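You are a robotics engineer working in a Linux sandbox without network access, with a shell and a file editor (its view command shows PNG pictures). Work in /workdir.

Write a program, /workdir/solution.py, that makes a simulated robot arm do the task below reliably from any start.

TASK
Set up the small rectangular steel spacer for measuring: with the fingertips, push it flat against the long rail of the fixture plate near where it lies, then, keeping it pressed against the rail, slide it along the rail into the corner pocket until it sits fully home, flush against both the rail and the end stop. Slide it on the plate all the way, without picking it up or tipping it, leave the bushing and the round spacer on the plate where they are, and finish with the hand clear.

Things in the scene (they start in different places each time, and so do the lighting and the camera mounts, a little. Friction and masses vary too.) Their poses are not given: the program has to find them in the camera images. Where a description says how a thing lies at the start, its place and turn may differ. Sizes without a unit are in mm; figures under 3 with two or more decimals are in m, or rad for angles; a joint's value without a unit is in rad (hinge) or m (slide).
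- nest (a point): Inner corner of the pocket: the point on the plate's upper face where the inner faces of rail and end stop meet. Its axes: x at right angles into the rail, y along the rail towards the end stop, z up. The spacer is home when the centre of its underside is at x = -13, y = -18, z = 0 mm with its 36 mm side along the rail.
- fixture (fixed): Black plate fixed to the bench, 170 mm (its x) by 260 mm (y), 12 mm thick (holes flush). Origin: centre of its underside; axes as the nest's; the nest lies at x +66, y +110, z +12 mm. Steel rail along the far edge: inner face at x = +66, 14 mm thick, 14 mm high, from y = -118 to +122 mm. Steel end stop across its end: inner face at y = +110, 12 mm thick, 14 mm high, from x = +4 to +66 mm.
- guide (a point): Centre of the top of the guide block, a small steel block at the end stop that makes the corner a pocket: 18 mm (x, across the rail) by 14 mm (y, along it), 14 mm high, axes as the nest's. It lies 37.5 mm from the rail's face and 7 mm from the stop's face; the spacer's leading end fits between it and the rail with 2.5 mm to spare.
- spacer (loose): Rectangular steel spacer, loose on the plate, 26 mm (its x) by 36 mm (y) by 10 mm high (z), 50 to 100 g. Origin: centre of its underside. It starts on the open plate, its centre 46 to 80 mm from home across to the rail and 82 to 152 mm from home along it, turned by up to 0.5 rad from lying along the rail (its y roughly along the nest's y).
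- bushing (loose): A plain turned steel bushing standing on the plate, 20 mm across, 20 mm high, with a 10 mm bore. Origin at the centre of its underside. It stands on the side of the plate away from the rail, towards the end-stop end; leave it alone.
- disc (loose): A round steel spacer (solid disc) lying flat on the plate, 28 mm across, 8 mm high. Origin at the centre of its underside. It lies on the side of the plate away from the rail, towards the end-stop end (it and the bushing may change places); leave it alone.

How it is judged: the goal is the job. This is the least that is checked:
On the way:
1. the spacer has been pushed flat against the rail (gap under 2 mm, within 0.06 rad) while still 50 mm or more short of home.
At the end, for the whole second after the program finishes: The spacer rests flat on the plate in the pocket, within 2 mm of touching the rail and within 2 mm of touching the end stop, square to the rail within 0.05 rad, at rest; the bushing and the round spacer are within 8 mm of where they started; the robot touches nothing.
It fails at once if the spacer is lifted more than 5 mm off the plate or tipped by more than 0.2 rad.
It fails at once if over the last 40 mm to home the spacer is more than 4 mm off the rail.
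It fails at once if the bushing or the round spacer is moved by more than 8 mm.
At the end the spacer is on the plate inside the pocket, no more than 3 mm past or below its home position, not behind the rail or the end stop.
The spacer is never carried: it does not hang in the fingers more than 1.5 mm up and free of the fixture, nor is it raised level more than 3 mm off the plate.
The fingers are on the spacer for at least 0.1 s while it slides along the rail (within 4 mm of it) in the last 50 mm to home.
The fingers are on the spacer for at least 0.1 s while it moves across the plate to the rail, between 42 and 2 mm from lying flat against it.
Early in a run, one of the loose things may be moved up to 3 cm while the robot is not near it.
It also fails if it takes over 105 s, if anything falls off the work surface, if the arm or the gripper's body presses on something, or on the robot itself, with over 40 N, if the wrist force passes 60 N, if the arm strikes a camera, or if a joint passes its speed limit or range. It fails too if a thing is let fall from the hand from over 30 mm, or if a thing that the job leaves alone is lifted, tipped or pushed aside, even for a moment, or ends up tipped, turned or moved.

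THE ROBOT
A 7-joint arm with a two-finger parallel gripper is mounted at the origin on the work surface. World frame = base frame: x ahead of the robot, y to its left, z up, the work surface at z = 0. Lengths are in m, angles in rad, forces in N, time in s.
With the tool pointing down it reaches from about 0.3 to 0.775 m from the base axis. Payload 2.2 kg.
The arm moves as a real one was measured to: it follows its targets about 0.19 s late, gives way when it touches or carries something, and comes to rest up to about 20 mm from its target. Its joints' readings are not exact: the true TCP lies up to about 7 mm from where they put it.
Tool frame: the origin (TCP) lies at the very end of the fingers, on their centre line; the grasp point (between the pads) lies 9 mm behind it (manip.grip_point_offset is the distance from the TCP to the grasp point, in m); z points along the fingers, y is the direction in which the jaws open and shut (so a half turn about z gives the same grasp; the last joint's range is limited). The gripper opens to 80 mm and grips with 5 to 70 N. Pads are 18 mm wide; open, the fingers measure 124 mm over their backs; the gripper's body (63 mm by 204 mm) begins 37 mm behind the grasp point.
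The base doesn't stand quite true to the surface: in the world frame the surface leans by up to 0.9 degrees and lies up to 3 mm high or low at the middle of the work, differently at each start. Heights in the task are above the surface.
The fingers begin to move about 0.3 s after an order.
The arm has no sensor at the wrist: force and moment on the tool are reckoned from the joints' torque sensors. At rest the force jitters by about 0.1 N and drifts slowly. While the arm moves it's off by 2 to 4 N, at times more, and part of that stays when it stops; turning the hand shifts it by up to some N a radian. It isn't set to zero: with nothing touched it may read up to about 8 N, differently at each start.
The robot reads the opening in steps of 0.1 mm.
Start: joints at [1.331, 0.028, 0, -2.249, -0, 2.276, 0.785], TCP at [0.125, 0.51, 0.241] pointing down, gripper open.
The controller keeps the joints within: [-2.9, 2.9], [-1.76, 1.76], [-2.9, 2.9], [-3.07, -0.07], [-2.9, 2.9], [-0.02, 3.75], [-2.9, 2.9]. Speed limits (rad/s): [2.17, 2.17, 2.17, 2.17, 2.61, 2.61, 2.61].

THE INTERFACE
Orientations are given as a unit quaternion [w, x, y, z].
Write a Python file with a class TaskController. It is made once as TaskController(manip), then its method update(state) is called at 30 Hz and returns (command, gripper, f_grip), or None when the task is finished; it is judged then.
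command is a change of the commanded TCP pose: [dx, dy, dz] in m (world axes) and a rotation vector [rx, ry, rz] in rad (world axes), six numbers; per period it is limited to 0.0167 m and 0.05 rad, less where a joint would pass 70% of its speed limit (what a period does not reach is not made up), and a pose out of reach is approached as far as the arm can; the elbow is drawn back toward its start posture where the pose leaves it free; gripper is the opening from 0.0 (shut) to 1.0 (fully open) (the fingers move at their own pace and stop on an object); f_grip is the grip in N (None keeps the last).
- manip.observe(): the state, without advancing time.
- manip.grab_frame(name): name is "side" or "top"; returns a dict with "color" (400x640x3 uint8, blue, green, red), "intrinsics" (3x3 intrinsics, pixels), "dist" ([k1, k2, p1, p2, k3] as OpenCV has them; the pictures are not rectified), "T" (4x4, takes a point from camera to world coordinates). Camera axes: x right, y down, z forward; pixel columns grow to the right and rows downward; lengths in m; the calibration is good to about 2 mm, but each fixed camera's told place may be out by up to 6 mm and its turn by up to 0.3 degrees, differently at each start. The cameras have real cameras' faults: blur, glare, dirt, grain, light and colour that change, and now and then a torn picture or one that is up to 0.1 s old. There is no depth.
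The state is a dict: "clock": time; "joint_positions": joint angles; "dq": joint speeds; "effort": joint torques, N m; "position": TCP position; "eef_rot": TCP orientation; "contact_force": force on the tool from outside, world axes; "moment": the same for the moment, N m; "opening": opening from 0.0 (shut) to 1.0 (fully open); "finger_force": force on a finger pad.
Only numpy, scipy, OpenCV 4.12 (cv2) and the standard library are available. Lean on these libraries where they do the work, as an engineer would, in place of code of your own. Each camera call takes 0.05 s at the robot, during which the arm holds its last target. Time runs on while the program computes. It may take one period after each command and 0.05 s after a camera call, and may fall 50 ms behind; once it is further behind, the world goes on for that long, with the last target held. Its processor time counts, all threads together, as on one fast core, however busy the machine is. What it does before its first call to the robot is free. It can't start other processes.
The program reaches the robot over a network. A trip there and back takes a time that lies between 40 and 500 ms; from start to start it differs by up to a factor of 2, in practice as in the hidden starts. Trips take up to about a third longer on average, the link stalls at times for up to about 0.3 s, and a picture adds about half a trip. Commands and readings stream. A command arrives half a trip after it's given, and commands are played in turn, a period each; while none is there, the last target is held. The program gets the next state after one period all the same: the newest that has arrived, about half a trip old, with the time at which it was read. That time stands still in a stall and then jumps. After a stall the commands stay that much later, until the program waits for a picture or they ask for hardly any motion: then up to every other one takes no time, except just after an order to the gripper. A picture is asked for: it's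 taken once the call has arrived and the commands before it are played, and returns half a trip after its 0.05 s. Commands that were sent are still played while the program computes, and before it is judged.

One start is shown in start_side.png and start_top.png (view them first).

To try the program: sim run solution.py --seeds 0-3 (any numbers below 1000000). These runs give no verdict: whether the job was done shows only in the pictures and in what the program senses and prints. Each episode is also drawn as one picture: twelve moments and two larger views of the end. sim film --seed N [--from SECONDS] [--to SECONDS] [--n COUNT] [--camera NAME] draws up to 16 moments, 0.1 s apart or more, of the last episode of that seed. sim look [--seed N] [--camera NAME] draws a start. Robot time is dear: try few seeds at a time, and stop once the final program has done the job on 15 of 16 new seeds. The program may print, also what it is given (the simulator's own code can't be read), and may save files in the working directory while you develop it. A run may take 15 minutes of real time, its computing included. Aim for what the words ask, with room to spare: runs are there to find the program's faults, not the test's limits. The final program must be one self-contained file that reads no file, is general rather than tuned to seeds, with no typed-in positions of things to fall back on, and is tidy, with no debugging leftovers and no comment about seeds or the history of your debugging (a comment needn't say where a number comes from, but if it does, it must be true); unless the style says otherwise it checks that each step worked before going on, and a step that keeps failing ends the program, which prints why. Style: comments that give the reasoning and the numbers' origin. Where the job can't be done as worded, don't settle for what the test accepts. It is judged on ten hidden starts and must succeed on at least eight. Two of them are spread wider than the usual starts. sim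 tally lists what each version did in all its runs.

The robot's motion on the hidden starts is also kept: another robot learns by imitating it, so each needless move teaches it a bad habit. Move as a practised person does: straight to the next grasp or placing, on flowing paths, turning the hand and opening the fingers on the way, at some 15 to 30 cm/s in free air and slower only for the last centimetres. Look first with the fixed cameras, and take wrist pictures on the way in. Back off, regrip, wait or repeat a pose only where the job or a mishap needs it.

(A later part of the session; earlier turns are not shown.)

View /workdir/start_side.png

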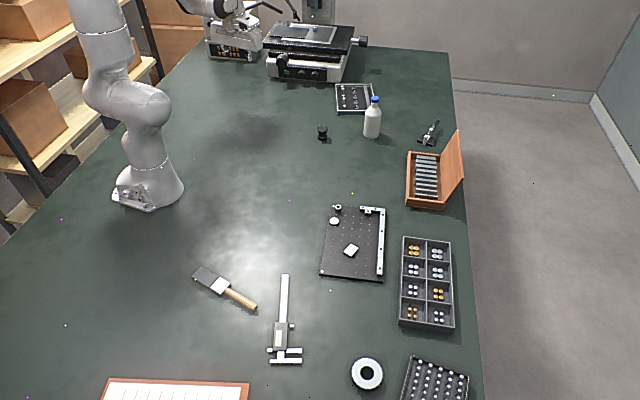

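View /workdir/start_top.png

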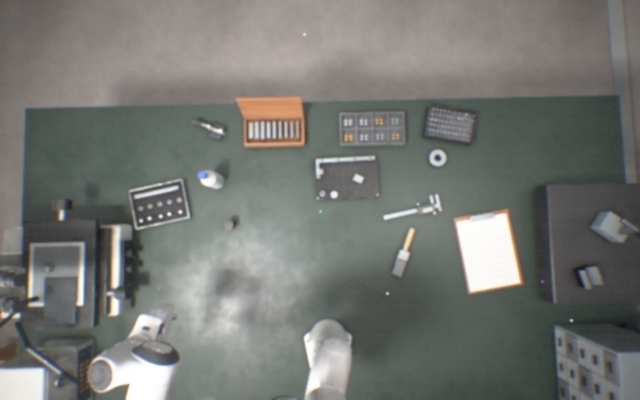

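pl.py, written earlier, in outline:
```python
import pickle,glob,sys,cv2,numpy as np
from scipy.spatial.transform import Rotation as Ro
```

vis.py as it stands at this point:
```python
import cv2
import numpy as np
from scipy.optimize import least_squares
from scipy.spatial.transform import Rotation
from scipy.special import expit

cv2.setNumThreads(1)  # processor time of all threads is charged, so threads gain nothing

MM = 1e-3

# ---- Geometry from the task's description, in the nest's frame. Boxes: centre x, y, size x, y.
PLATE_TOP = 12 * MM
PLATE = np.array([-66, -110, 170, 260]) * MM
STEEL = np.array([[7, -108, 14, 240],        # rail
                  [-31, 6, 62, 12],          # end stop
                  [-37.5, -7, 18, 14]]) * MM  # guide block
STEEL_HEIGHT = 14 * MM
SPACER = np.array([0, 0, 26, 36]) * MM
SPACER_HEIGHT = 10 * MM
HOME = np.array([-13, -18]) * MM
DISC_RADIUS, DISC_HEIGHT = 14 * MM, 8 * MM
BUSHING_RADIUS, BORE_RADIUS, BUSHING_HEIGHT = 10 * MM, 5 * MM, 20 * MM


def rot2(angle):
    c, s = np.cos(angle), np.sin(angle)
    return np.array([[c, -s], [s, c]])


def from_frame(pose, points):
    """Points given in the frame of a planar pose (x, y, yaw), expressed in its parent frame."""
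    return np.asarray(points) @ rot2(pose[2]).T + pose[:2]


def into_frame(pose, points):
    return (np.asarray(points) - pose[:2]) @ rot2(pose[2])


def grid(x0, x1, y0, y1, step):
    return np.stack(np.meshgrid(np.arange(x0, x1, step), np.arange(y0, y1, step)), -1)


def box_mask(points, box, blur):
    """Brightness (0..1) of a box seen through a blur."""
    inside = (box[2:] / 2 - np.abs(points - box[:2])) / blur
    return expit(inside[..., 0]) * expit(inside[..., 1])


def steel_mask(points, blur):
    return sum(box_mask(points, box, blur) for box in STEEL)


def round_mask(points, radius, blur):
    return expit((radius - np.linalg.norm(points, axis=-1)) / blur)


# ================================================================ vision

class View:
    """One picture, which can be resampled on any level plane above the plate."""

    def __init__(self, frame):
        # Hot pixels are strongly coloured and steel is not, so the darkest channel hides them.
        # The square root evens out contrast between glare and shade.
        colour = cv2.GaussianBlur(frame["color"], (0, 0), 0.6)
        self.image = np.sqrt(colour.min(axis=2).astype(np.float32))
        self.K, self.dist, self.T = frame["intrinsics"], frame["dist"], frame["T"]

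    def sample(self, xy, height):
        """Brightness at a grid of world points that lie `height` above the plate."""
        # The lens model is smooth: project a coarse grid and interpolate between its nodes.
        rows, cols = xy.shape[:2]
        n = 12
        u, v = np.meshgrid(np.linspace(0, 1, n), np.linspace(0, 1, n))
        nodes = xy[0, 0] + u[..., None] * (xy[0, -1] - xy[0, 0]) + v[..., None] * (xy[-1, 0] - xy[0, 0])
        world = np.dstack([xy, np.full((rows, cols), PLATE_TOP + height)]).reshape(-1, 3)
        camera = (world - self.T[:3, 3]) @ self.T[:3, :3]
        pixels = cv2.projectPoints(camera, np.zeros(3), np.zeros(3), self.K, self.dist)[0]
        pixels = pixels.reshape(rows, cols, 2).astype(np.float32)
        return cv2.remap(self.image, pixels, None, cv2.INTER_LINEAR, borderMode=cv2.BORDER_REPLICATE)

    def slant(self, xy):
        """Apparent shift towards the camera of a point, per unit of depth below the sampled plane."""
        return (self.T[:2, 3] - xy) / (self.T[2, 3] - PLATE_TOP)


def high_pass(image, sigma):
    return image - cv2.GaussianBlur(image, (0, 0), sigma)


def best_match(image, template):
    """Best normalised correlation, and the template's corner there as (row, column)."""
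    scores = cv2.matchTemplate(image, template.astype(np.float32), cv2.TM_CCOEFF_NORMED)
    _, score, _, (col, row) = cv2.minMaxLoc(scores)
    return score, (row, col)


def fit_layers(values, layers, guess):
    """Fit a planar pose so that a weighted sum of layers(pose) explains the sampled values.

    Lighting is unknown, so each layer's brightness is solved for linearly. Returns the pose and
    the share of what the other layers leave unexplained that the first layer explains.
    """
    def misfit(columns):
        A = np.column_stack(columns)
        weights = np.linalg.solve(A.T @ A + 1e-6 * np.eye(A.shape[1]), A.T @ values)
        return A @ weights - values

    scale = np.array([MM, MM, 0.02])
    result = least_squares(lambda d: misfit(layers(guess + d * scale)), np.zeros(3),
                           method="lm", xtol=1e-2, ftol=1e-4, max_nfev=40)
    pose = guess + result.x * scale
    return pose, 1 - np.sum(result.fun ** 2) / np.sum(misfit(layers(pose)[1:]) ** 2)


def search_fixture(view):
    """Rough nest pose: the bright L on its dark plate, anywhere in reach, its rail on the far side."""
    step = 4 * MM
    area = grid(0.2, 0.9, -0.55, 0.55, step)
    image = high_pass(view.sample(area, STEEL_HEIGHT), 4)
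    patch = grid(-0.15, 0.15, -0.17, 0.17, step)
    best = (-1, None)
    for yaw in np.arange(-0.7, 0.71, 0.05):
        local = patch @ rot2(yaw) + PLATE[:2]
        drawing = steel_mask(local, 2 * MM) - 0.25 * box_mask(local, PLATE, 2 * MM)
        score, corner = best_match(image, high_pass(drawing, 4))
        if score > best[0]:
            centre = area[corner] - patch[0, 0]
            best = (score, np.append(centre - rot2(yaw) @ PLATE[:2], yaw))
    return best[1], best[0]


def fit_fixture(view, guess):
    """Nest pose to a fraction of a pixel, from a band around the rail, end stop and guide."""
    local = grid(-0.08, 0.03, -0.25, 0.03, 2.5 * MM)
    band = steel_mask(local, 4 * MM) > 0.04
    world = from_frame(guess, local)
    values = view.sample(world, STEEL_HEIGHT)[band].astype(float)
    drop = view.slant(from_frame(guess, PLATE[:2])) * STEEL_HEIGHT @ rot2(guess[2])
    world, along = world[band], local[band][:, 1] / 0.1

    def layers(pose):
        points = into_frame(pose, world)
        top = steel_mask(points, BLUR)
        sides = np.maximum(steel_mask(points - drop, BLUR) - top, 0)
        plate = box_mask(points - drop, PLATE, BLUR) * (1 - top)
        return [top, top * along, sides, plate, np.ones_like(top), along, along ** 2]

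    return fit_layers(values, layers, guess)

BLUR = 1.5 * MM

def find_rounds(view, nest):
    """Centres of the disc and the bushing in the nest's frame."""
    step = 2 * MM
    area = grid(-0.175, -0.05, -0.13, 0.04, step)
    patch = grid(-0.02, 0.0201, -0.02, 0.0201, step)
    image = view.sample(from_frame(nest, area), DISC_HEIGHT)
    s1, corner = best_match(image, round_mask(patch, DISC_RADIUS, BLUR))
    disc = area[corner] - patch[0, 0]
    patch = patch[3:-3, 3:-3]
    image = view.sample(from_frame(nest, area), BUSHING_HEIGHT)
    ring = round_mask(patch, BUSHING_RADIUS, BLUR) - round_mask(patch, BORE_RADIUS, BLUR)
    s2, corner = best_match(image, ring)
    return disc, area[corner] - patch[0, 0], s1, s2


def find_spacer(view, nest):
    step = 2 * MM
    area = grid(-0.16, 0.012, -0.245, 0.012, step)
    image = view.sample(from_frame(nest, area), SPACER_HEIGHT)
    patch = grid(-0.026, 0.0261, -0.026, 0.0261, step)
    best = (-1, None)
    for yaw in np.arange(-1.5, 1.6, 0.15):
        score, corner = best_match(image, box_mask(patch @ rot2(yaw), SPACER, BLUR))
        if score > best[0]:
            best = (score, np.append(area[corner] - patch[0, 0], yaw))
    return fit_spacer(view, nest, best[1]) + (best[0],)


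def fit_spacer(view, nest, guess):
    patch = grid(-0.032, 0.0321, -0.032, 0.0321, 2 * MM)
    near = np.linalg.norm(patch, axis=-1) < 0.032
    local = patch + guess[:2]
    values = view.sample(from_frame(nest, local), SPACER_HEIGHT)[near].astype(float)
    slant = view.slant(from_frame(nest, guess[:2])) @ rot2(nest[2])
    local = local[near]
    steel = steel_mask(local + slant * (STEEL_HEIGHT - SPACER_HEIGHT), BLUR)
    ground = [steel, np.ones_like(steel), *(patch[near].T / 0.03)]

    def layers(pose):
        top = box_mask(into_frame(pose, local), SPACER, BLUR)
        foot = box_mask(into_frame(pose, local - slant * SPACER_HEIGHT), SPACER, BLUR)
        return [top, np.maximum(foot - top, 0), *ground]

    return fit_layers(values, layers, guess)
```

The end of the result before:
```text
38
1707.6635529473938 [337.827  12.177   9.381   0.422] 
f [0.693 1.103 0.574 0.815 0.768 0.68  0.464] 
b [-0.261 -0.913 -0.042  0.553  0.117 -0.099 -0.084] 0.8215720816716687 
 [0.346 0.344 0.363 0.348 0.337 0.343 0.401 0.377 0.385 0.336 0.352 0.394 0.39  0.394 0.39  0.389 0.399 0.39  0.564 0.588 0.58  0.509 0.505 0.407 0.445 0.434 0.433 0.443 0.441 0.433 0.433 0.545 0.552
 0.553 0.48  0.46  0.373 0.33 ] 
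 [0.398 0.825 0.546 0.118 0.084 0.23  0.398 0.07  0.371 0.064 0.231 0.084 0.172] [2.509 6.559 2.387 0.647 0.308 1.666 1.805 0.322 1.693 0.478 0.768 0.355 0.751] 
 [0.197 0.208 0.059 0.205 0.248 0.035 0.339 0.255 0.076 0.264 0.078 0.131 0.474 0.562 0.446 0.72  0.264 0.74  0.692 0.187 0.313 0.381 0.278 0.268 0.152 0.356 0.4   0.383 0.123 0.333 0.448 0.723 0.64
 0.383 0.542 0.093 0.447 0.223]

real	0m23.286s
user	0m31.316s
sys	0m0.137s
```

```bash
cd /workdir; cat > z.py <<'E'
import pickle,glob
from vis import *
ims=[]
for i,f in enumerate(sorted(glob.glob('d/c*.pkl'))):
    fr=pickle.load(open(f,'rb'))[1]
    v=View(fr[1]); n=fit_fixture(v,search_fixture(v)[0])[0]; sp=find_spacer(v,n)[0]
    v=View(fr[0]); n=fit_fixture(v,search_fixture(v)[0])[0]; s2=find_spacer(v,n)[0]
    a=grid(-.13,.03,-.2,.03,.0005); v.image=fr[0]['color']
    im=v.sample(from_frame(n,a),0.01)
    for s,c in((sp,(0,255,0)),(s2,(0,0,255))):
        cv2.polylines(im,[((from_frame(s,np.array([[1,1],[1,-1],[-1,-1],[-1,1]])*[.013,.018])-a[0,0])/.0005).astype('i4')],True,c)
    ims.append(im[::-1])
cv2.imwrite('pics/p.png',np.vstack([np.hstack(ims[:6]),np.hstack(ims[6:])]))
E
python3 z.py
```

View /workdir/pics/p.png

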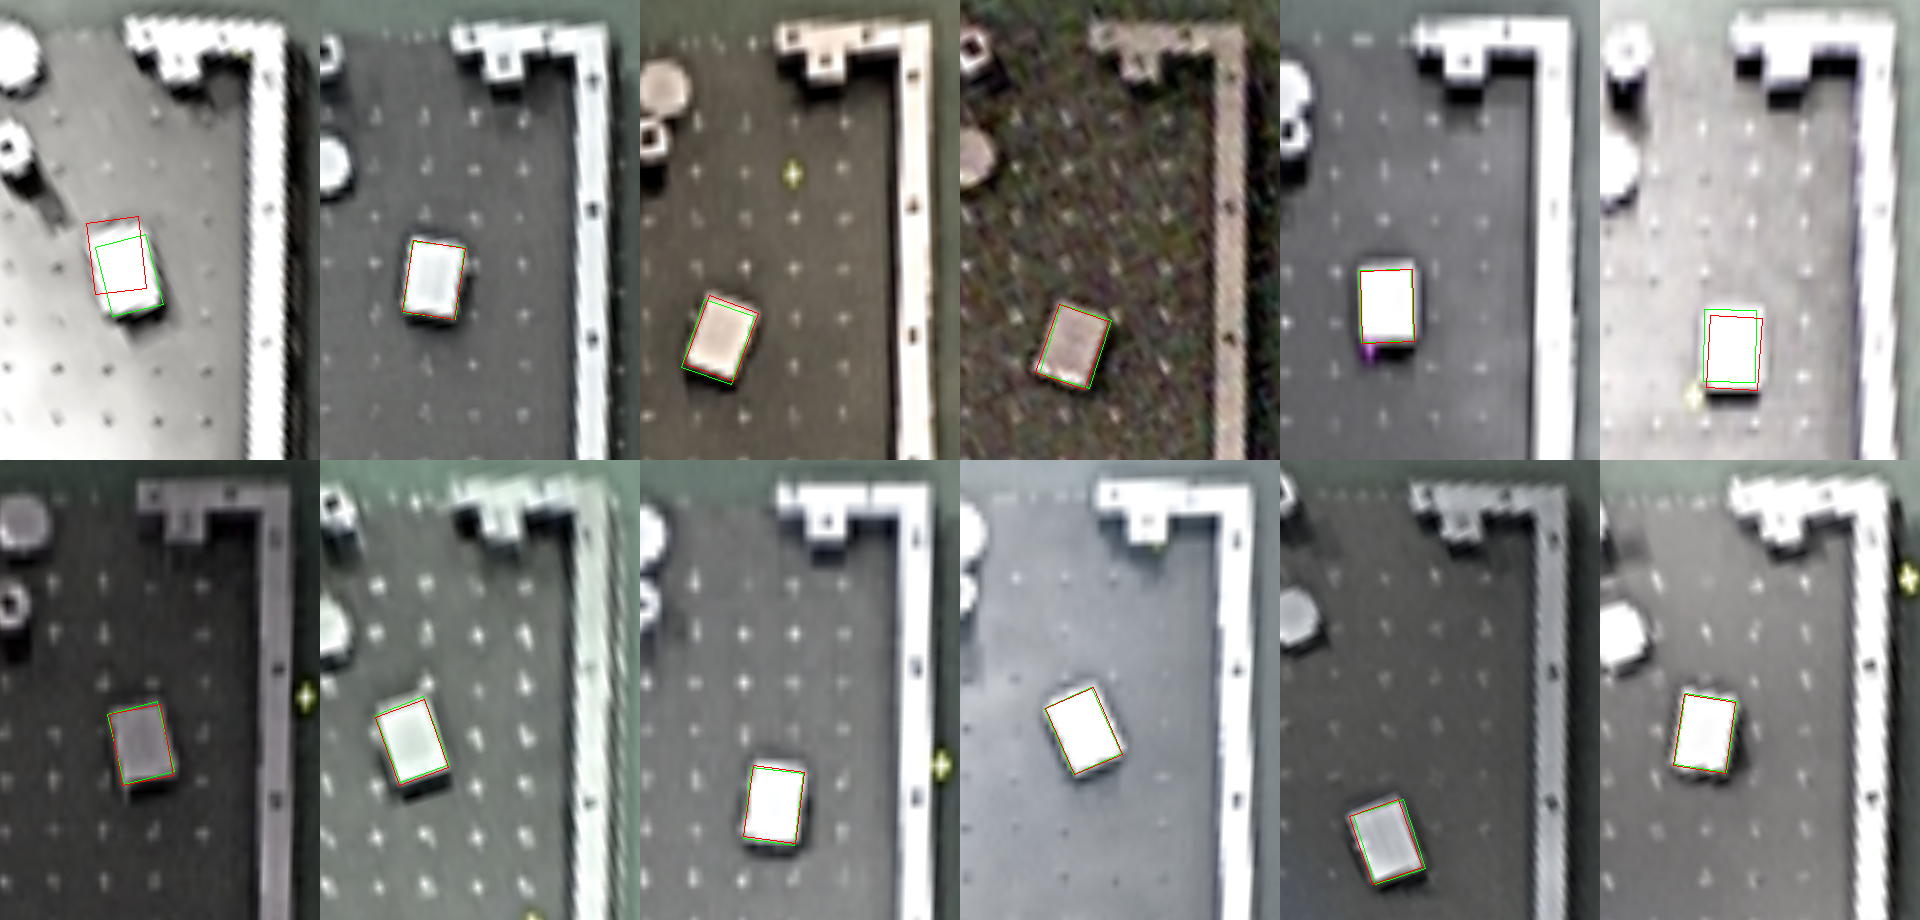

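```bash
cd /workdir; cat > solution.py <<'E'
"""Push a steel spacer against a fixture's rail, then slide it along the rail into the pocket.

The spacer is never gripped. The jaws stay a little apart and the two fingertips serve as a pusher:
  1. Both cameras locate the fixture, the spacer and the two round parts.
  2. The fingertips come down behind the spacer and touch the plate once, because their height is
     known only to about 10 mm, which is the spacer's whole thickness.
  3. Side by side on the spacer's long face they push it across until the rail squares it up.
  4. The hand turns and swings round the spacer's free corner, so that one fingertip presses it to
     the rail while the other drives its rear face, and slides it until the end stop is felt.
  5. The hand backs out, and a picture confirms that the spacer is home.
"""
from collections import deque

import cv2
import numpy as np
from scipy.interpolate import BPoly
from scipy.optimize import least_squares
from scipy.spatial.transform import Rotation
from scipy.special import expit

cv2.setNumThreads(1)  # the processor time of all threads is charged, so threads gain nothing

MM = 1e-3
PERIOD = 1 / 30

# ---- Geometry from the task's description, in the nest's frame. Boxes: centre x, y, size x, y.
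PLATE_TOP = 12 * MM
PLATE = np.array([-66, -110, 170, 260]) * MM
STEEL = np.array([[7, -108, 14, 240],          # rail
                  [-31, 6, 62, 12],            # end stop
                  [-37.5, -7, 18, 14]]) * MM   # guide block
STEEL_HEIGHT = 14 * MM
SPACER = np.array([0, 0, 26, 36]) * MM
SPACER_HALF = SPACER[2:] / 2
SPACER_HEIGHT = 10 * MM
HOME = -SPACER_HALF
DISC_RADIUS, DISC_HEIGHT = 14 * MM, 8 * MM
BUSHING_RADIUS, BORE_RADIUS, BUSHING_HEIGHT = 10 * MM, 5 * MM, 20 * MM


class StepFailed(Exception):
    """A step's check did not pass; the text says why."""


def rot2(angle):
    c, s = np.cos(angle), np.sin(angle)
    return np.array([[c, -s], [s, c]])


def from_frame(pose, points):
    """Points given in the frame of a planar pose (x, y, yaw), expressed in its parent frame."""
    return np.asarray(points) @ rot2(pose[2]).T + pose[:2]


def into_frame(pose, points):
    """The inverse of from_frame."""
    return (np.asarray(points) - pose[:2]) @ rot2(pose[2])


def box_distance(points, box):
    """Distance from points to a box, zero inside it."""
    return np.linalg.norm(np.maximum(np.abs(points - box[:2]) - box[2:] / 2, 0), axis=-1)


# ==================================================================== vision
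# A pixel covers 3 to 4 mm of the plate, too coarse for picking out corners. Instead, drawings of
# the known shapes are matched to the picture and then fitted to it, which averages over many pixels.

BLUR = 1.5 * MM  # softness of the drawings' edges: about half a pixel


def grid(x0, x1, y0, y1, step):
    return np.stack(np.meshgrid(np.arange(x0, x1 + step / 2, step),
                                np.arange(y0, y1 + step / 2, step)), -1)


def box_mask(points, box, blur=BLUR):
    inside = (box[2:] / 2 - np.abs(points - box[:2])) / blur
    return expit(inside[..., 0]) * expit(inside[..., 1])


def steel_mask(points, blur=BLUR):
    return sum(box_mask(points, box, blur) for box in STEEL)


def round_mask(points, radius):
    return expit((radius - np.linalg.norm(points, axis=-1)) / BLUR)


def high_pass(image):
    """Removes glare and shade, which vary over more than the few cells that the rail is wide."""
    return image - cv2.GaussianBlur(image, (0, 0), 4)


def best_match(image, area, drawing, patch):
    """Highest normalised correlation, and the point of `area` under the origin of `patch` there."""
    scores = cv2.matchTemplate(image, drawing.astype(np.float32), cv2.TM_CCOEFF_NORMED)
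    _, score, _, (col, row) = cv2.minMaxLoc(scores)
    return score, area[row, col] - patch[0, 0]


def fit_layers(values, layers, guess):
    """Fits a planar pose so that a weighted sum of layers(pose) explains the sampled brightness.

    The layers are a part's top face, its side faces, and then whatever else is in sight. The
    lighting is unknown, so their weights are solved for linearly at each pose.
    """
    def misfit(step):
        columns = np.column_stack(layers(guess + step * scale))
        gram = columns.T @ columns + 1e-6 * np.eye(columns.shape[1])
        weights = np.linalg.solve(gram, columns.T @ values)
        if weights[1] > 0:  # side faces are dark; a bright one would be a slice of the top face
            gram[1, 1] += 1e9
            weights = np.linalg.solve(gram, columns.T @ values)
        return columns @ weights - values

    scale = np.array([MM, MM, 0.02])
    return guess + scale * least_squares(misfit, np.zeros(3), method="lm", xtol=1e-2, ftol=1e-4,
                                         max_nfev=40).x


class View:
    """One picture. Each find_ method returns its correlation (at most 1) along with what it found."""

    def __init__(self, frame):
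        # Hot pixels are strongly coloured and steel is not, so the darkest channel hides them.
        # The square root evens out the contrast between glare and shade.
        colour = cv2.GaussianBlur(frame["color"], (0, 0), 0.6)
        self.image = np.sqrt(colour.min(axis=2).astype(np.float32))
        self.intrinsics, self.dist, self.T = frame["intrinsics"], frame["dist"], frame["T"]

    def sample(self, xy, height):
        """Brightness at a grid of world points that lie `height` above the plate."""
        world = np.dstack([xy, np.full(xy.shape[:2], PLATE_TOP + height)]).reshape(-1, 3)
        camera = (world - self.T[:3, 3]) @ self.T[:3, :3]
        pixels = cv2.projectPoints(camera, np.zeros(3), np.zeros(3), self.intrinsics, self.dist)[0]
        return cv2.remap(self.image, pixels.reshape(xy.shape).astype(np.float32), None,
                         cv2.INTER_LINEAR, borderMode=cv2.BORDER_REPLICATE)

    def slant(self, nest, point):
        """How far a thing seems shifted, in the nest's axes, per metre below the sampled plane."""
        return (into_frame(nest, self.T[:2, 3]) - point) / (self.T[2, 3] - PLATE_TOP)

    def find_nest(self):
        """The nest's world pose: a bright L on a dark plate, anywhere in reach, rail on the far side."""
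        area = grid(0.2, 0.9, -0.55, 0.55, 4 * MM)
        image = high_pass(self.sample(area, STEEL_HEIGHT))
        patch = grid(-0.15, 0.15, -0.17, 0.17, 4 * MM)
        matches = []
        for yaw in np.arange(-0.7, 0.71, 0.05):
            local = patch @ rot2(yaw) + PLATE[:2]
            drawing = steel_mask(local, 2 * MM) - 0.25 * box_mask(local, PLATE, 2 * MM)
            score, centre = best_match(image, area, high_pass(drawing), patch)
            matches.append((score, np.append(centre - rot2(yaw) @ PLATE[:2], yaw)))
        score, guess = max(matches, key=lambda match: match[0])
        return score, self.fit_nest(guess)

    def fit_nest(self, guess):
        local = grid(-0.08, 0.03, -0.25, 0.03, 2.5 * MM)
        band = steel_mask(local, 4 * MM) > 0.04  # the steel parts and some 12 mm around them
        world = from_frame(guess, local)
        values = self.sample(world, STEEL_HEIGHT)[band]
        world, along = world[band], local[band][:, 1] / 0.1
        drop = self.slant(guess, PLATE[:2]) * STEEL_HEIGHT

        def layers(pose):
            points = into_frame(pose, world)
            top = steel_mask(points)
            sides = np.maximum(steel_mask(points - drop) - top, 0)
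            plate = box_mask(points - drop, PLATE) * (1 - top)
            return [top, sides, top * along, plate, np.ones_like(top), along, along ** 2]

        return fit_layers(values, layers, guess)

    def find_rounds(self, nest):
        """[(centre, radius)] of the disc and the bushing, in the nest's frame."""
        area = grid(-0.175, -0.07, -0.12, 0.04, 2 * MM)  # far from the rail, at the end stop's end
        image = self.sample(from_frame(nest, area), DISC_HEIGHT)
        patch = grid(-0.02, 0.02, -0.02, 0.02, 2 * MM)
        _, disc = best_match(image, area, round_mask(patch, DISC_RADIUS), patch)
        # The disc outshines the bushing's thin ring, so it is painted out for the second search.
        image = self.sample(from_frame(nest, area), BUSHING_HEIGHT)
        image[np.linalg.norm(area - disc, axis=-1) < DISC_RADIUS + 5 * MM] = np.median(image)
        ring = round_mask(patch, BUSHING_RADIUS) - round_mask(patch, BORE_RADIUS)
        scores = cv2.filter2D(image, -1, ring - ring.mean())
        bushing = area[np.unravel_index(scores.argmax(), scores.shape)]
        return [(disc, DISC_RADIUS), (bushing, BUSHING_RADIUS)]

    def find_spacer(self, nest, rounds):
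        """The spacer's pose in the nest's frame, wherever on the plate it lies."""
        area = grid(-0.16, 0.016, -0.25, 0.012, 2 * MM)
        image = self.sample(from_frame(nest, area), SPACER_HEIGHT)
        # Paint out the other steel, so that the spacer is the one bright thing even in the pocket.
        rise = self.slant(nest, HOME) * (STEEL_HEIGHT - SPACER_HEIGHT)
        others = steel_mask(area + rise) > 0.1
        for centre, radius in rounds:
            others |= np.linalg.norm(area - centre, axis=-1) < radius + 3 * MM
        image[others] = np.median(image)
        patch = grid(-0.026, 0.026, -0.026, 0.026, 2 * MM)
        matches = []
        for yaw in np.arange(-1.5, 1.6, 0.15):
            score, centre = best_match(image, area, box_mask(patch @ rot2(yaw), SPACER), patch)
            matches.append((score, np.append(centre, yaw)))
        score, guess = max(matches, key=lambda match: match[0])
        return score, self.fit_spacer(nest, guess)

    def fit_spacer(self, nest, guess):
        patch = grid(-0.032, 0.032, -0.032, 0.032, 2 * MM)
        near = np.linalg.norm(patch, axis=-1) < 0.032
        values = self.sample(from_frame(nest, patch + guess[:2]), SPACER_HEIGHT)[near]
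        local = patch[near] + guess[:2]
        slant = self.slant(nest, guess[:2])
        steel = steel_mask(local + slant * (STEEL_HEIGHT - SPACER_HEIGHT))
        ground = [steel, np.ones_like(steel), *(patch[near].T / 0.032)]

        def layers(pose):
            top = box_mask(into_frame(pose, local), SPACER)
            foot = box_mask(into_frame(pose, local - slant * SPACER_HEIGHT), SPACER)
            return [top, np.maximum(foot - top, 0), *ground]

        return fit_layers(values, layers, guess)


# ==================================================================== arm
# The arm is a soft spring towards its target, and joint friction holds it up to 9 mm off in height
# depending on which way each joint last moved. The fingertips must stay within a few millimetres
# and the link is too slow to correct that by feedback, so the error is predicted and added to the
# target. The same spring model turns a wanted contact force into a target offset.

# Modified Denavit-Hartenberg rows (a, d, alpha) of a Franka arm; they reproduce the reported TCP.
LINKS = [(0, 0.333, 0), (0, 0, -np.pi / 2), (0, 0.316, np.pi / 2), (0.0825, 0, np.pi / 2),
         (-0.0825, 0.384, -np.pi / 2), (0, 0, np.pi / 2), (0.088, 0, np.pi / 2)]
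FLANGE_OFFSET, TCP_OFFSET = 0.107, 0.2192  # along the last joint's axis
# The joint stiffness is assumed (common gains for this arm). The rest was fitted, given that, to
# recorded moves in free air over the plate, and predicts the height to 0.5 mm rms there.
JOINT_STIFFNESS = np.diag([40.0, 30, 50, 25, 35, 25, 10])            # N m/rad
FLANGE_STIFFNESS = np.diag([338.0] * 3 + [12.2] * 3)                 # N/m, N m/rad
JOINT_FRICTION = np.array([0.69, 1.10, 0.57, 0.82, 0.77, 0.68, 0.46])       # N m
JOINT_BIAS = np.array([-0.26, -0.91, -0.04, 0.55, 0.12, -0.10, -0.08])      # N m
ELBOW_RETURN, ELBOW_STEP = 1 / 30, 0.01  # the robot draws joint 3 to zero: share and most, per period
REVERSAL = 0.002  # rad of joint travel over which the friction offset is blended to its other sign
MAX_SHIFT, MAX_TURN = 0.016, 0.048  # per period, just inside the interface's limits


def kinematics(q):
    """TCP position and orientation, and the Jacobians of the TCP and of the flange."""
    frame, axes, origins = np.eye(4), [], []
    for (a, d, alpha), angle in zip(LINKS, q):
        ca, sa, c, s = np.cos(alpha), np.sin(alpha), np.cos(angle), np.sin(angle)
        frame = frame @ np.array([[c, -s, 0, a], [s * ca, c * ca, -sa, -d * sa],
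                                  [s * sa, c * sa, ca, d * ca], [0, 0, 0, 1]])
        axes.append(frame[:3, 2])
        origins.append(frame[:3, 3])
    tcp, flange = (origins[-1] + offset * axes[-1] for offset in (TCP_OFFSET, FLANGE_OFFSET))
    jacobians = [np.hstack([np.cross(axes, point - origins), axes]).T for point in (tcp, flange)]
    return tcp, Rotation.from_matrix(frame[:3, :3]) * Rotation.from_rotvec([0, 0, -np.pi / 4]), *jacobians


def shortened(vector, limit):
    return vector * min(1, limit / max(np.linalg.norm(vector), 1e-12))


class Arm:
    """Turns wanted fingertip poses and forces into the interface's commands."""

    def __init__(self, state):
        self.q = np.array(state["joint_positions"])  # joints that would give the wanted pose
        self.sliding = np.zeros(7)                   # each joint's friction state, -1 to 1
        self.target, self.target_turn = kinematics(self.q)[:2]

    def command(self, position, yaw, force):
        """The command that puts the TCP at `position`, pointing down, exerting `force` (world axes)."""
        turn = Rotation.from_euler("xz", [np.pi, yaw])
        tcp, tcp_turn, jacobian, flange = kinematics(self.q)
        inverse = np.linalg.pinv(jacobian)
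        step = inverse @ np.append(position - tcp, (turn * tcp_turn.inv()).as_rotvec())
        step -= (np.eye(7) - inverse @ jacobian)[2] * np.clip(ELBOW_RETURN * self.q[2],
                                                              -ELBOW_STEP, ELBOW_STEP)
        self.q += step
        self.sliding = np.clip(self.sliding + 2 * step / REVERSAL, -1, 1)

        torque = JOINT_FRICTION * self.sliding + JOINT_BIAS + jacobian[:3].T @ force
        stiffness = JOINT_STIFFNESS + flange.T @ FLANGE_STIFFNESS @ flange
        offset = jacobian @ np.linalg.solve(stiffness, torque)

        shift = shortened(position + offset[:3] - self.target, MAX_SHIFT)
        twist = Rotation.from_rotvec(offset[3:]) * turn * self.target_turn.inv()
        twist = shortened(twist.as_rotvec(), MAX_TURN)
        self.target = self.target + shift
        self.target_turn = Rotation.from_rotvec(twist) * self.target_turn
        return np.append(shift, twist)


# ==================================================================== the job
# Hand poses are (x, y, z, yaw) in the nest's frame, z from the plate's nominal top. At yaw 0 the
# fingertips face the rail and the jaws open along it.

JAW_GAP = 15 * MM          # see CORNER_YAW
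JAW_STROKE = 80 * MM
JAW_FORCE = 40             # N: keeps the gap under the side load of pushing
PAD_HALF = 9 * MM          # half a pad's width: the pushing faces lie this far ahead of the TCP
FINGER_THICKNESS = 11 * MM
FINGERTIPS = np.array([0, 0, 2 * PAD_HALF, JAW_GAP + 2 * FINGER_THICKNESS])  # outline of both

# Turned by this much, the fingertips straddle the spacer's free corner by 11 and 10 mm, and at home
# they stay 6 mm from the rail and 5 mm from the guide block.
CORNER_YAW = np.radians(50)
SIDE_TIP = rot2(CORNER_YAW) @ [PAD_HALF, JAW_GAP / 2]    # the edge that presses on the long face
REAR_TIP = rot2(CORNER_YAW) @ [PAD_HALF, -JAW_GAP / 2]   # the edge that drives the rear face

DOUBT = 12 * MM            # allowance for camera and joint-reading errors together
SKIM = 3.5 * MM            # fingertip height: low enough not to tip, with room for the bench's lean
LOOK_HEIGHT = 0.12         # the side camera sees the spacer under the hand from this height up
PRESS = 5.0                # N against the rail: well above the 2 N by which joint friction blurs it
CONTACT = 4.5              # N of added resistance that means a hard stop; the spacer weighs under 1 N

FREE_SPEED, PUSH_SPEED, FEEL_SPEED = 0.25, 0.07, 0.018   # m/s
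TURN_SPEED = 1.1           # rad/s; the interface allows 1.5
MIN_MATCH = 0.35           # correlation below which a thing counts as not seen
ATTEMPTS = 3
TIME_FOR_ATTEMPT = 30      # s
TIME_LIMIT = 105           # s

X, Y, Z, YAW = np.eye(4)


def plan_landing(spacer, rounds):
    """Hand pose (x, y, yaw) behind the spacer's long face, with room for DOUBT where there is any.

    Square behind the middle of the face is best; it gives way to the round parts and the plate's edge.
    """
    corners = SPACER_HALF * [[-1, -1], [-1, 1]]
    options = []
    for share in (1, 0.75, 0.5):
        yaw = share * np.clip(spacer[2], -0.6, 0.6)
        depth = -(corners @ rot2(spacer[2] - yaw).T)[:, 0].min() + PAD_HALF
        for gap in DOUBT * np.array([1, 0.8, 0.6]):
            for aside in np.array([0, -3, 3, -6, 6]) * MM:
                pose = np.append(spacer[:2] + rot2(yaw) @ [-depth - gap, aside], yaw)
                room = [box_distance(into_frame(pose, centre), FINGERTIPS) - radius
                        for centre, radius in rounds]
                room += [gap, pose[0] + PAD_HALF - (PLATE[0] - PLATE[2] / 2)]
                cost = np.sum(np.maximum(DOUBT - np.array(room), 0) ** 2)
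                options.append((cost + 0.3 * aside ** 2 + (0.015 * (yaw - spacer[2])) ** 2, pose))
    return min(options, key=lambda option: option[0])[1]


class TaskController:
    """The job is written as a generator that yields once per control period."""

    def __init__(self, manip):
        self.manip = manip
        self.state = manip.observe()
        self.arm = Arm(self.state)
        self.readings = deque(maxlen=60)  # (clock, TCP, force), the latter two in the nest's frame
        self.nest = None                  # world pose of the nest, from both cameras
        self.side_nest = None             # the same as the side camera alone sees it
        self.rounds = []
        self.hand = None                  # wanted hand pose
        self.force = np.zeros(3)          # wanted force from the fingertips, in the nest's axes
        self.plate_z = None               # TCP reading on the plate, once felt
        self.rail_x = None                # rail face in the arm's readings, once felt
        self.job = self.run()

    def update(self, state):
        self.state = state
        if self.nest is not None:
            self.record()
        try:
            next(self.job)
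        except StopIteration:
            return None
        position = np.append(from_frame(self.nest, self.hand[:2]), PLATE_TOP + self.hand[2])
        force = np.append(rot2(self.nest[2]) @ self.force[:2], self.force[2])
        command = self.arm.command(position, self.nest[2] + self.hand[3], force)
        return command, JAW_GAP / JAW_STROKE, JAW_FORCE

    # ---- sensing

    def record(self):
        if self.readings and self.state["clock"] <= self.readings[-1][0]:
            return  # the link has stalled
        position, force = self.state["position"], self.state["contact_force"]
        self.readings.append((self.state["clock"],
                              np.append(into_frame(self.nest, position[:2]), position[2] - PLATE_TOP),
                              np.append(force[:2] @ rot2(self.nest[2]), force[2])))

    @property
    def tip(self):
        return self.readings[-1][1]

    def recent(self, seconds):
        """TCP velocity and median force over the newest readings."""
        clock, tip, force = (np.array(column) for column in zip(*self.readings))
        first = max(np.searchsorted(clock, clock[-1] - seconds) - 1, 0)
        velocity = (tip[-1] - tip[first]) / max(clock[-1] - clock[first], PERIOD)
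        return velocity, np.median(force[first:], axis=0)

    def survey(self):
        """Finds the fixture and the parts with both cameras; returns the spacer's pose."""
        for _ in range(ATTEMPTS):
            top, side = (View(self.manip.grab_frame(name)) for name in ("top", "side"))
            (top_score, top_nest), (side_score, side_nest) = top.find_nest(), side.find_nest()
            self.rounds = top.find_rounds(top_nest)
            score, spacer = top.find_spacer(top_nest, self.rounds)
            print('DBG survey', top_score, side_score, score, (top_nest-side_nest)*1e3, top_nest*1e3, spacer*1e3, [c*1e3 for c, r in self.rounds])
            # The mounts' errors can put the two estimates some 25 mm apart, but no more.
            agreed = np.all(np.abs(top_nest - side_nest) < [0.03, 0.03, 0.05])
            if agreed and min(top_score, score) > MIN_MATCH:
                # The side camera looks at a slant, so errors of height add to its error in y.
                self.nest = top_nest + [0.5, 0.35, 0.4] * (side_nest - top_nest)
                self.side_nest = side_nest
                return spacer
        raise StepFailed("the cameras do not agree on a fixture with a spacer on it")

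    def look_at_spacer(self):
        """The spacer's pose from the side camera, which sees under the raised hand."""
        for _ in range(ATTEMPTS):
            score, spacer = View(self.manip.grab_frame("side")).find_spacer(self.side_nest, self.rounds)
            print('DBG look', self.state['clock'], score, spacer*1e3)
            if score > MIN_MATCH:
                return spacer
        raise StepFailed("the spacer cannot be seen on the plate")

    # ---- motion

    def sweep(self, points, speed, start_speed=0.0, end_speed=0.0):
        """Follows the Bezier curve from the present pose through the control points `points`."""
        curve = BPoly(np.array([self.hand, *points])[:, None], [0, 1])(np.linspace(0, 1, 100))
        steps = np.diff(curve, axis=0)
        # Turning is counted as distance, so that it too keeps to its speed.
        lengths = np.maximum(np.linalg.norm(steps[:, :3], axis=1), np.abs(steps[:, 3]) * speed / TURN_SPEED)
        way = np.append(0, np.cumsum(lengths))
        acceleration = speed / 0.35  # full speed is reached in 0.35 s
        done = 0.0
        while done < way[-1]:
            rising = np.sqrt(start_speed ** 2 + 2 * acceleration * done) + acceleration * PERIOD / 2
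            falling = np.sqrt(end_speed ** 2 + 2 * acceleration * (way[-1] - done))
            done += min(speed, rising, falling) * PERIOD
            self.hand = np.array([np.interp(done, way, column) for column in curve.T])
            yield

    def feel(self, axis, limit, baseline, what):
        """Creeps along `axis` until something hard stops the fingertips; returns the TCP there.

        The force reading alone wanders while the arm moves, so the arm must also have stopped.
        """
        direction = axis[:3]
        while self.hand @ axis < limit:
            velocity, force = self.recent(0.1)
            if (baseline - force) @ direction > CONTACT and velocity @ direction < FEEL_SPEED / 3:
                print('DBG felt', what, self.state['clock'], self.tip*1e3, self.hand*1e3, force-baseline)
                return self.tip
            self.hand = self.hand + axis * FEEL_SPEED * PERIOD
            yield
        raise StepFailed(f"{what} was not felt where it was seen")

    def ease_off(self, axis, contact):
        """Takes the wound-up spring out of the arm; the fingertips stay where they are."""
        start, force = self.hand, self.force
        for share in np.linspace(0, 1, 6)[1:]:
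            self.hand = start + share * axis * (contact - start[:3]).dot(axis[:3])
            self.force = force * (1 - share)
            yield

    # ---- steps

    def land(self, pose):
        """Comes down at (x, y, yaw) and feels for the plate."""
        self.tag = 'land'
        low = np.array([pose[0], pose[1], DOUBT, pose[2]])
        yield from self.sweep([low + 0.06 * Z, low], 0.6 * FREE_SPEED, end_speed=FEEL_SPEED)
        self.tag = 'feelz'
        contact = yield from self.feel(-Z, DOUBT + OVERRUN, self.recent(0.5)[1], "the plate")
        self.plate_z = contact[2]
        self.tag = 'ease'
        yield from self.ease_off(Z, contact)

    def push_to_rail(self, spacer):
        """Pushes the spacer across, turning it parallel to the rail on the way."""
        self.tag = 'push'
        start = self.hand.copy()
        start[2] = self.plate_z + SKIM
        ahead = np.append(rot2(start[3])[:, 0], [0, 0])
        reach = into_frame(start[[0, 1, 3]], spacer[:2])
        stop_x = -SPACER[2] - PAD_HALF
        span = stop_x - DOUBT - start[0]
        near = np.array([stop_x - DOUBT, spacer[1] - reach[1] + 0.1 * span * ahead[1], start[2], 0])
        yield from self.sweep([start, start + 0.5 * span * ahead, near - 0.2 * span * X, near], PUSH_SPEED,
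                              end_speed=FEEL_SPEED)
        self.tag = 'feelx'
        contact = yield from self.feel(X, stop_x + DOUBT + OVERRUN, self.recent(0.5)[1], "the rail")
        if abs(contact[0] - stop_x) > DOUBT + 4 * MM:
            raise StepFailed("the push did not end with the spacer against the rail")
        self.rail_x = contact[0] - stop_x
        self.tag = 'ease'
        yield from self.ease_off(X, contact)
        return contact[1] + reach[1]

    def corner_pose(self, spacer_y):
        """Hand pose with both fingertips on the free corner of a spacer that lies against the rail."""
        return np.array([self.rail_x - SPACER[2] - SIDE_TIP[0], spacer_y - SPACER_HALF[1] - REAR_TIP[1],
                         self.plate_z + SKIM, CORNER_YAW])

    def slide_home(self, spacer_y):
        self.tag = 'swing'
        corner = self.corner_pose(spacer_y)
        behind = corner - DOUBT * Y - 1.5 * MM * X
        clear = self.hand - 16 * MM * X
        wide = np.array([clear[0] - 6 * MM, behind[1] - 6 * MM, corner[2], CORNER_YAW])
        yield from self.sweep([clear, wide, behind - 10 * MM * Y, behind - 4 * MM * Y, behind], PUSH_SPEED, end_speed=PUSH_SPEED / 2)
        self.tag = 'slide'
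        home = self.corner_pose(HOME[1])
        self.hand[0] = corner[0]
        for _ in self.sweep([home - DOUBT * Y], PUSH_SPEED, PUSH_SPEED / 2, FEEL_SPEED):
            self.force = np.array([PRESS, 0, -1]) * np.clip((self.hand[1] - corner[1]) / (8 * MM) + 0.5, 0, 1)
            yield
        self.tag = 'feely'
        contact = yield from self.feel(Y, home[1] + DOUBT + OVERRUN, self.recent(0.4)[1], "the end stop")
        print('DBG offsets', self.rail_x*1e3, (contact[0]-home[0])*1e3, (contact[1]-home[1])*1e3, self.plate_z*1e3)
        self.tag = 'ease'
        yield from self.ease_off(Y, contact)

    def withdraw(self):
        """Backs away from the spacer before rising, since rising in touch with it would tip it."""
        self.tag = 'out'
        self.force = np.zeros(3)
        back = self.hand - 0.025 * np.append(rot2(self.hand[3])[:, 0], [0, 0])
        yield from self.sweep([back, back + 0.02 * Z, back + (LOOK_HEIGHT - back[2]) * Z], 0.8 * FREE_SPEED)

    def run(self):
        self.tag = 'go'
        spacer = self.survey()
        self.record()
        x_axis = Rotation.from_quat(self.state["eef_rot"], scalar_first=True).apply([1, 0, 0])
        self.hand = np.append(self.tip, np.arctan2(x_axis[1], x_axis[0]) - self.nest[2])
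        x, y, yaw = plan_landing(spacer, self.rounds)
        above = np.array([x, y, LOOK_HEIGHT, yaw])
        yield from self.sweep([above + (self.hand[2] - LOOK_HEIGHT) * Z, above], FREE_SPEED)
        seen = self.look_at_spacer()
        if np.linalg.norm(seen[:2] - spacer[:2]) > 5 * MM:
            spacer = seen
        try:
            yield from self.land(plan_landing(spacer, self.rounds))
            y = yield from self.push_to_rail(spacer)
            yield from self.slide_home(y)
        except StepFailed as e:
            print(e)
        yield from self.withdraw()
        self.look_at_spacer()

OVERRUN = 0.03
E
cat > mk.sh <<'E'
cat solution.py > dbg.py; cat >> dbg.py <<'F'

import pickle,time
np.set_printoptions(precision=1,suppress=True,linewidth=200)
_T=TaskController
class _M:
    def __init__(s,m): s.m=m; s.fr=[]
    def observe(s): return s.m.observe()
    def grab_frame(s,n):
        f=s.m.grab_frame(n); s.fr.append(dict(f,name=n)); return f
class TaskController(_T):
    def __init__(s,m):
        super().__init__(_M(m)); s.log=[]
    def update(s,st):
        r=super().update(st)
        if r is None:
            fn='/workdir/d/r%d.pkl'%time.time_ns(); print(fn); pickle.dump((s.log,s.manip.fr,s.nest),open(fn,'wb')); return r
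        g=s.job; names=[]
        while g is not None: names.append(g.gi_code.co_name); g=g.gi_yieldfrom
        s.log.append((names[-1][:5],s.arm.target.copy(),s.arm.target_turn.as_quat(scalar_first=True),st,s.hand.copy(),s.readings[-1],names))
        return r
F
E
cat > pr.py <<'E'
from pl import *
ims=[]
for f in sorted(glob.glob('d/r*.pkl'))[int(sys.argv[1]):][:int(sys.argv[2])]:
    log,fr,n=pickle.load(open(f,'rb')); i=[l[4][2]<0.03 for l in log].index(True); log=log[i:]
    t=np.array([l[3]['clock'] for l in log]); tg=[l[0] for l in log]; H=np.array([l[4] for l in log])*1e3; P=np.array([l[5][1] for l in log])*1e3
    row=[plot(t,np.c_[P[:,0],H[:,0]].clip(-70,0),'x '+f,tags=tg,W=640,H=300),plot(t,np.c_[P[:,2],H[:,2]].clip(-15,15),'z',tags=tg,W=640,H=300),plot(t,[l[5][2]-log[0][5][2] for l in log],'F',tags=tg,W=640,H=300)]
    ims.append(np.hstack(row))
cv2.imwrite('pics/p.png',np.vstack(ims))
E
sh mk.sh; sim run dbg.py --seeds 0-3; python3 pr.py -4 4
```

View /workdir/pics/p.png

```text
seed 0: ran (15.07 s, 0.17 s of it while the program computed)
  peaks (forces smoothed over 0.04 s; joint_speed as a share of its limit): {'wrist_N': 15.77, 'joint_speed': 0.43}
  printed:
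    DBG survey 0.7352161407470703 0.5609405040740967 0.8293325304985046 [  6.7   0.2 -12.4] [ 629.4   65.  -292.9] [-120.8  -54.9  681.7] [array([-125.,    2.]), array([ -71., -104.])]
    DBG look 3.5083 0.5254767537117004 [ -114.2   -44.8 -1636.1]
    DBG felt the plate 6.1333 [-150.8  -26.8    6.2] [-151.1  -26.7   -1.8 -600. ] [-4.1 -2.   6.3]
    DBG felt the rail 10.1667 [-26.  -56.4  10.2] [-10.4 -56.7   9.7   0. ] [-4.6 -0.   2.9]
    DBG felt the end stop 12.2083 [-19.7 -84.6   8.6] [-17.  -48.3   9.7 872.7] [-5.8 -7.   2.1]
    DBG offsets 9.009709645939626 -2.6397773492805623 -46.54277626249712 6.173811837734976
    DBG look 13.3083 0.5139774680137634 [ -65.7 -108.   217.4]
    /workdir/d/r1799221903697288530.pkl
seed 1: ran (12.08 s, 0.15 s of it while the program computed)
  peaks (forces smoothed over 0.04 s; joint_speed as a share of its limit): {'wrist_N': 59.0, 'joint_speed': 0.32}
  printed:
    DBG survey 0.7264960408210754 0.643916130065918 0.7237059473991394 [-7.3 15.9  2.8] [597.2  37.4 -23.3] [ -72.9 -111.2 -106.9] [array([-129.,  -52.]), array([ -71., -104.])]
    DBG look 3.9 0.5817320346832275 [-132.8 -182.3  -31.8]
    DBG felt the plate 7.25 [-161.3 -181.7   -8.2] [-162.  -181.4  -18.6  -31.8] [-3.  -0.3  5.2]
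    DBG felt the rail 9.325 [-155.8 -182.4   -4.6] [ -47.  -182.7   -4.7    0. ] [-7.5  2.1  2.9]
    the push did not end with the spacer against the rail
    DBG look 10.3167 0.6800386905670166 [-119.7 -116.9 1562.5]
    /workdir/d/r1799221901278231794.pkl
seed 2: ran (12.84 s, 0.14 s of it while the program computed)
  peaks (forces smoothed over 0.04 s; joint_speed as a share of its limit): {'wrist_N': 20.04, 'joint_speed': 0.27}
  printed:
    DBG survey 0.7139957547187805 0.5805181264877319 0.7879778146743774 [ 1.1 -0.4 -8.4] [501.8 152.1 196.5] [-127.9  -29.4  132.6] [array([-129.,  -12.]), array([ -79., -120.])]
    DBG look 3.2583 0.6568310260772705 [ -26.  -163.9  -26.5]
    DBG felt the plate 6.5583 [ -59.1 -163.4    1.6] [ -60.  -163.   -10.2  -26.5] [-3.7  0.3  6.5]
    DBG felt the rail 10.0583 [ -12.9 -163.6    5.9] [   4.6 -164.     5.1    0. ] [-4.6 -1.7 -3.9]
    the push did not end with the spacer against the rail
    DBG look 10.9833 0.7066537141799927 [ -26.1 -139.6  134.8]
    /workdir/d/r1799221901225760528.pkl
seed 3: ran (17.27 s, 0.15 s of it while the program computed)
  peaks (forces smoothed over 0.04 s; joint_speed as a share of its limit): {'wrist_N': 15.46, 'joint_speed': 0.4}
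  printed:
    DBG survey 0.712751567363739 0.6620737314224243 0.9730926752090454 [-1.3  4.4 -4. ] [649.9 134.6  49.1] [ -90.2 -140.6 -313.6] [array([-121.,  -12.]), array([-127.,  -52.])]
    DBG look 3.775 0.9276054501533508 [ -89.3 -139.3 -344.6]
    DBG felt the plate 6.3167 [-122.1 -130.3    0.8] [-122.6 -130.1   -9.6 -313.6] [-4.1  0.6  7.5]
    DBG felt the rail 9.4167 [ -34.2 -143.2    5. ] [ -18.8 -143.     4.3    0. ] [-5.3 -0.6  2.2]
    DBG felt the end stop 14.3833 [-22.3 -45.7   4.9] [-25.3 -19.5   4.3 872.7] [ 0.2 -4.7  0.1]
    DBG offsets 0.7783744717049581 2.944011730870534 -7.659546321036763 0.7915944869420679
    DBG look 15.475 0.8822519779205322 [-13.6 -17.8 -12.4]
    /workdir/d/r1799221904785679325.pkl
seed 0 drawn, picture: /workdir/pics/film_24_0.png
seed 1 drawn, picture: /workdir/pics/film_24_1.png
seed 2 drawn, picture: /workdir/pics/film_24_2.png
seed 3 drawn, picture: /workdir/pics/film_24_3.png
4 run
```

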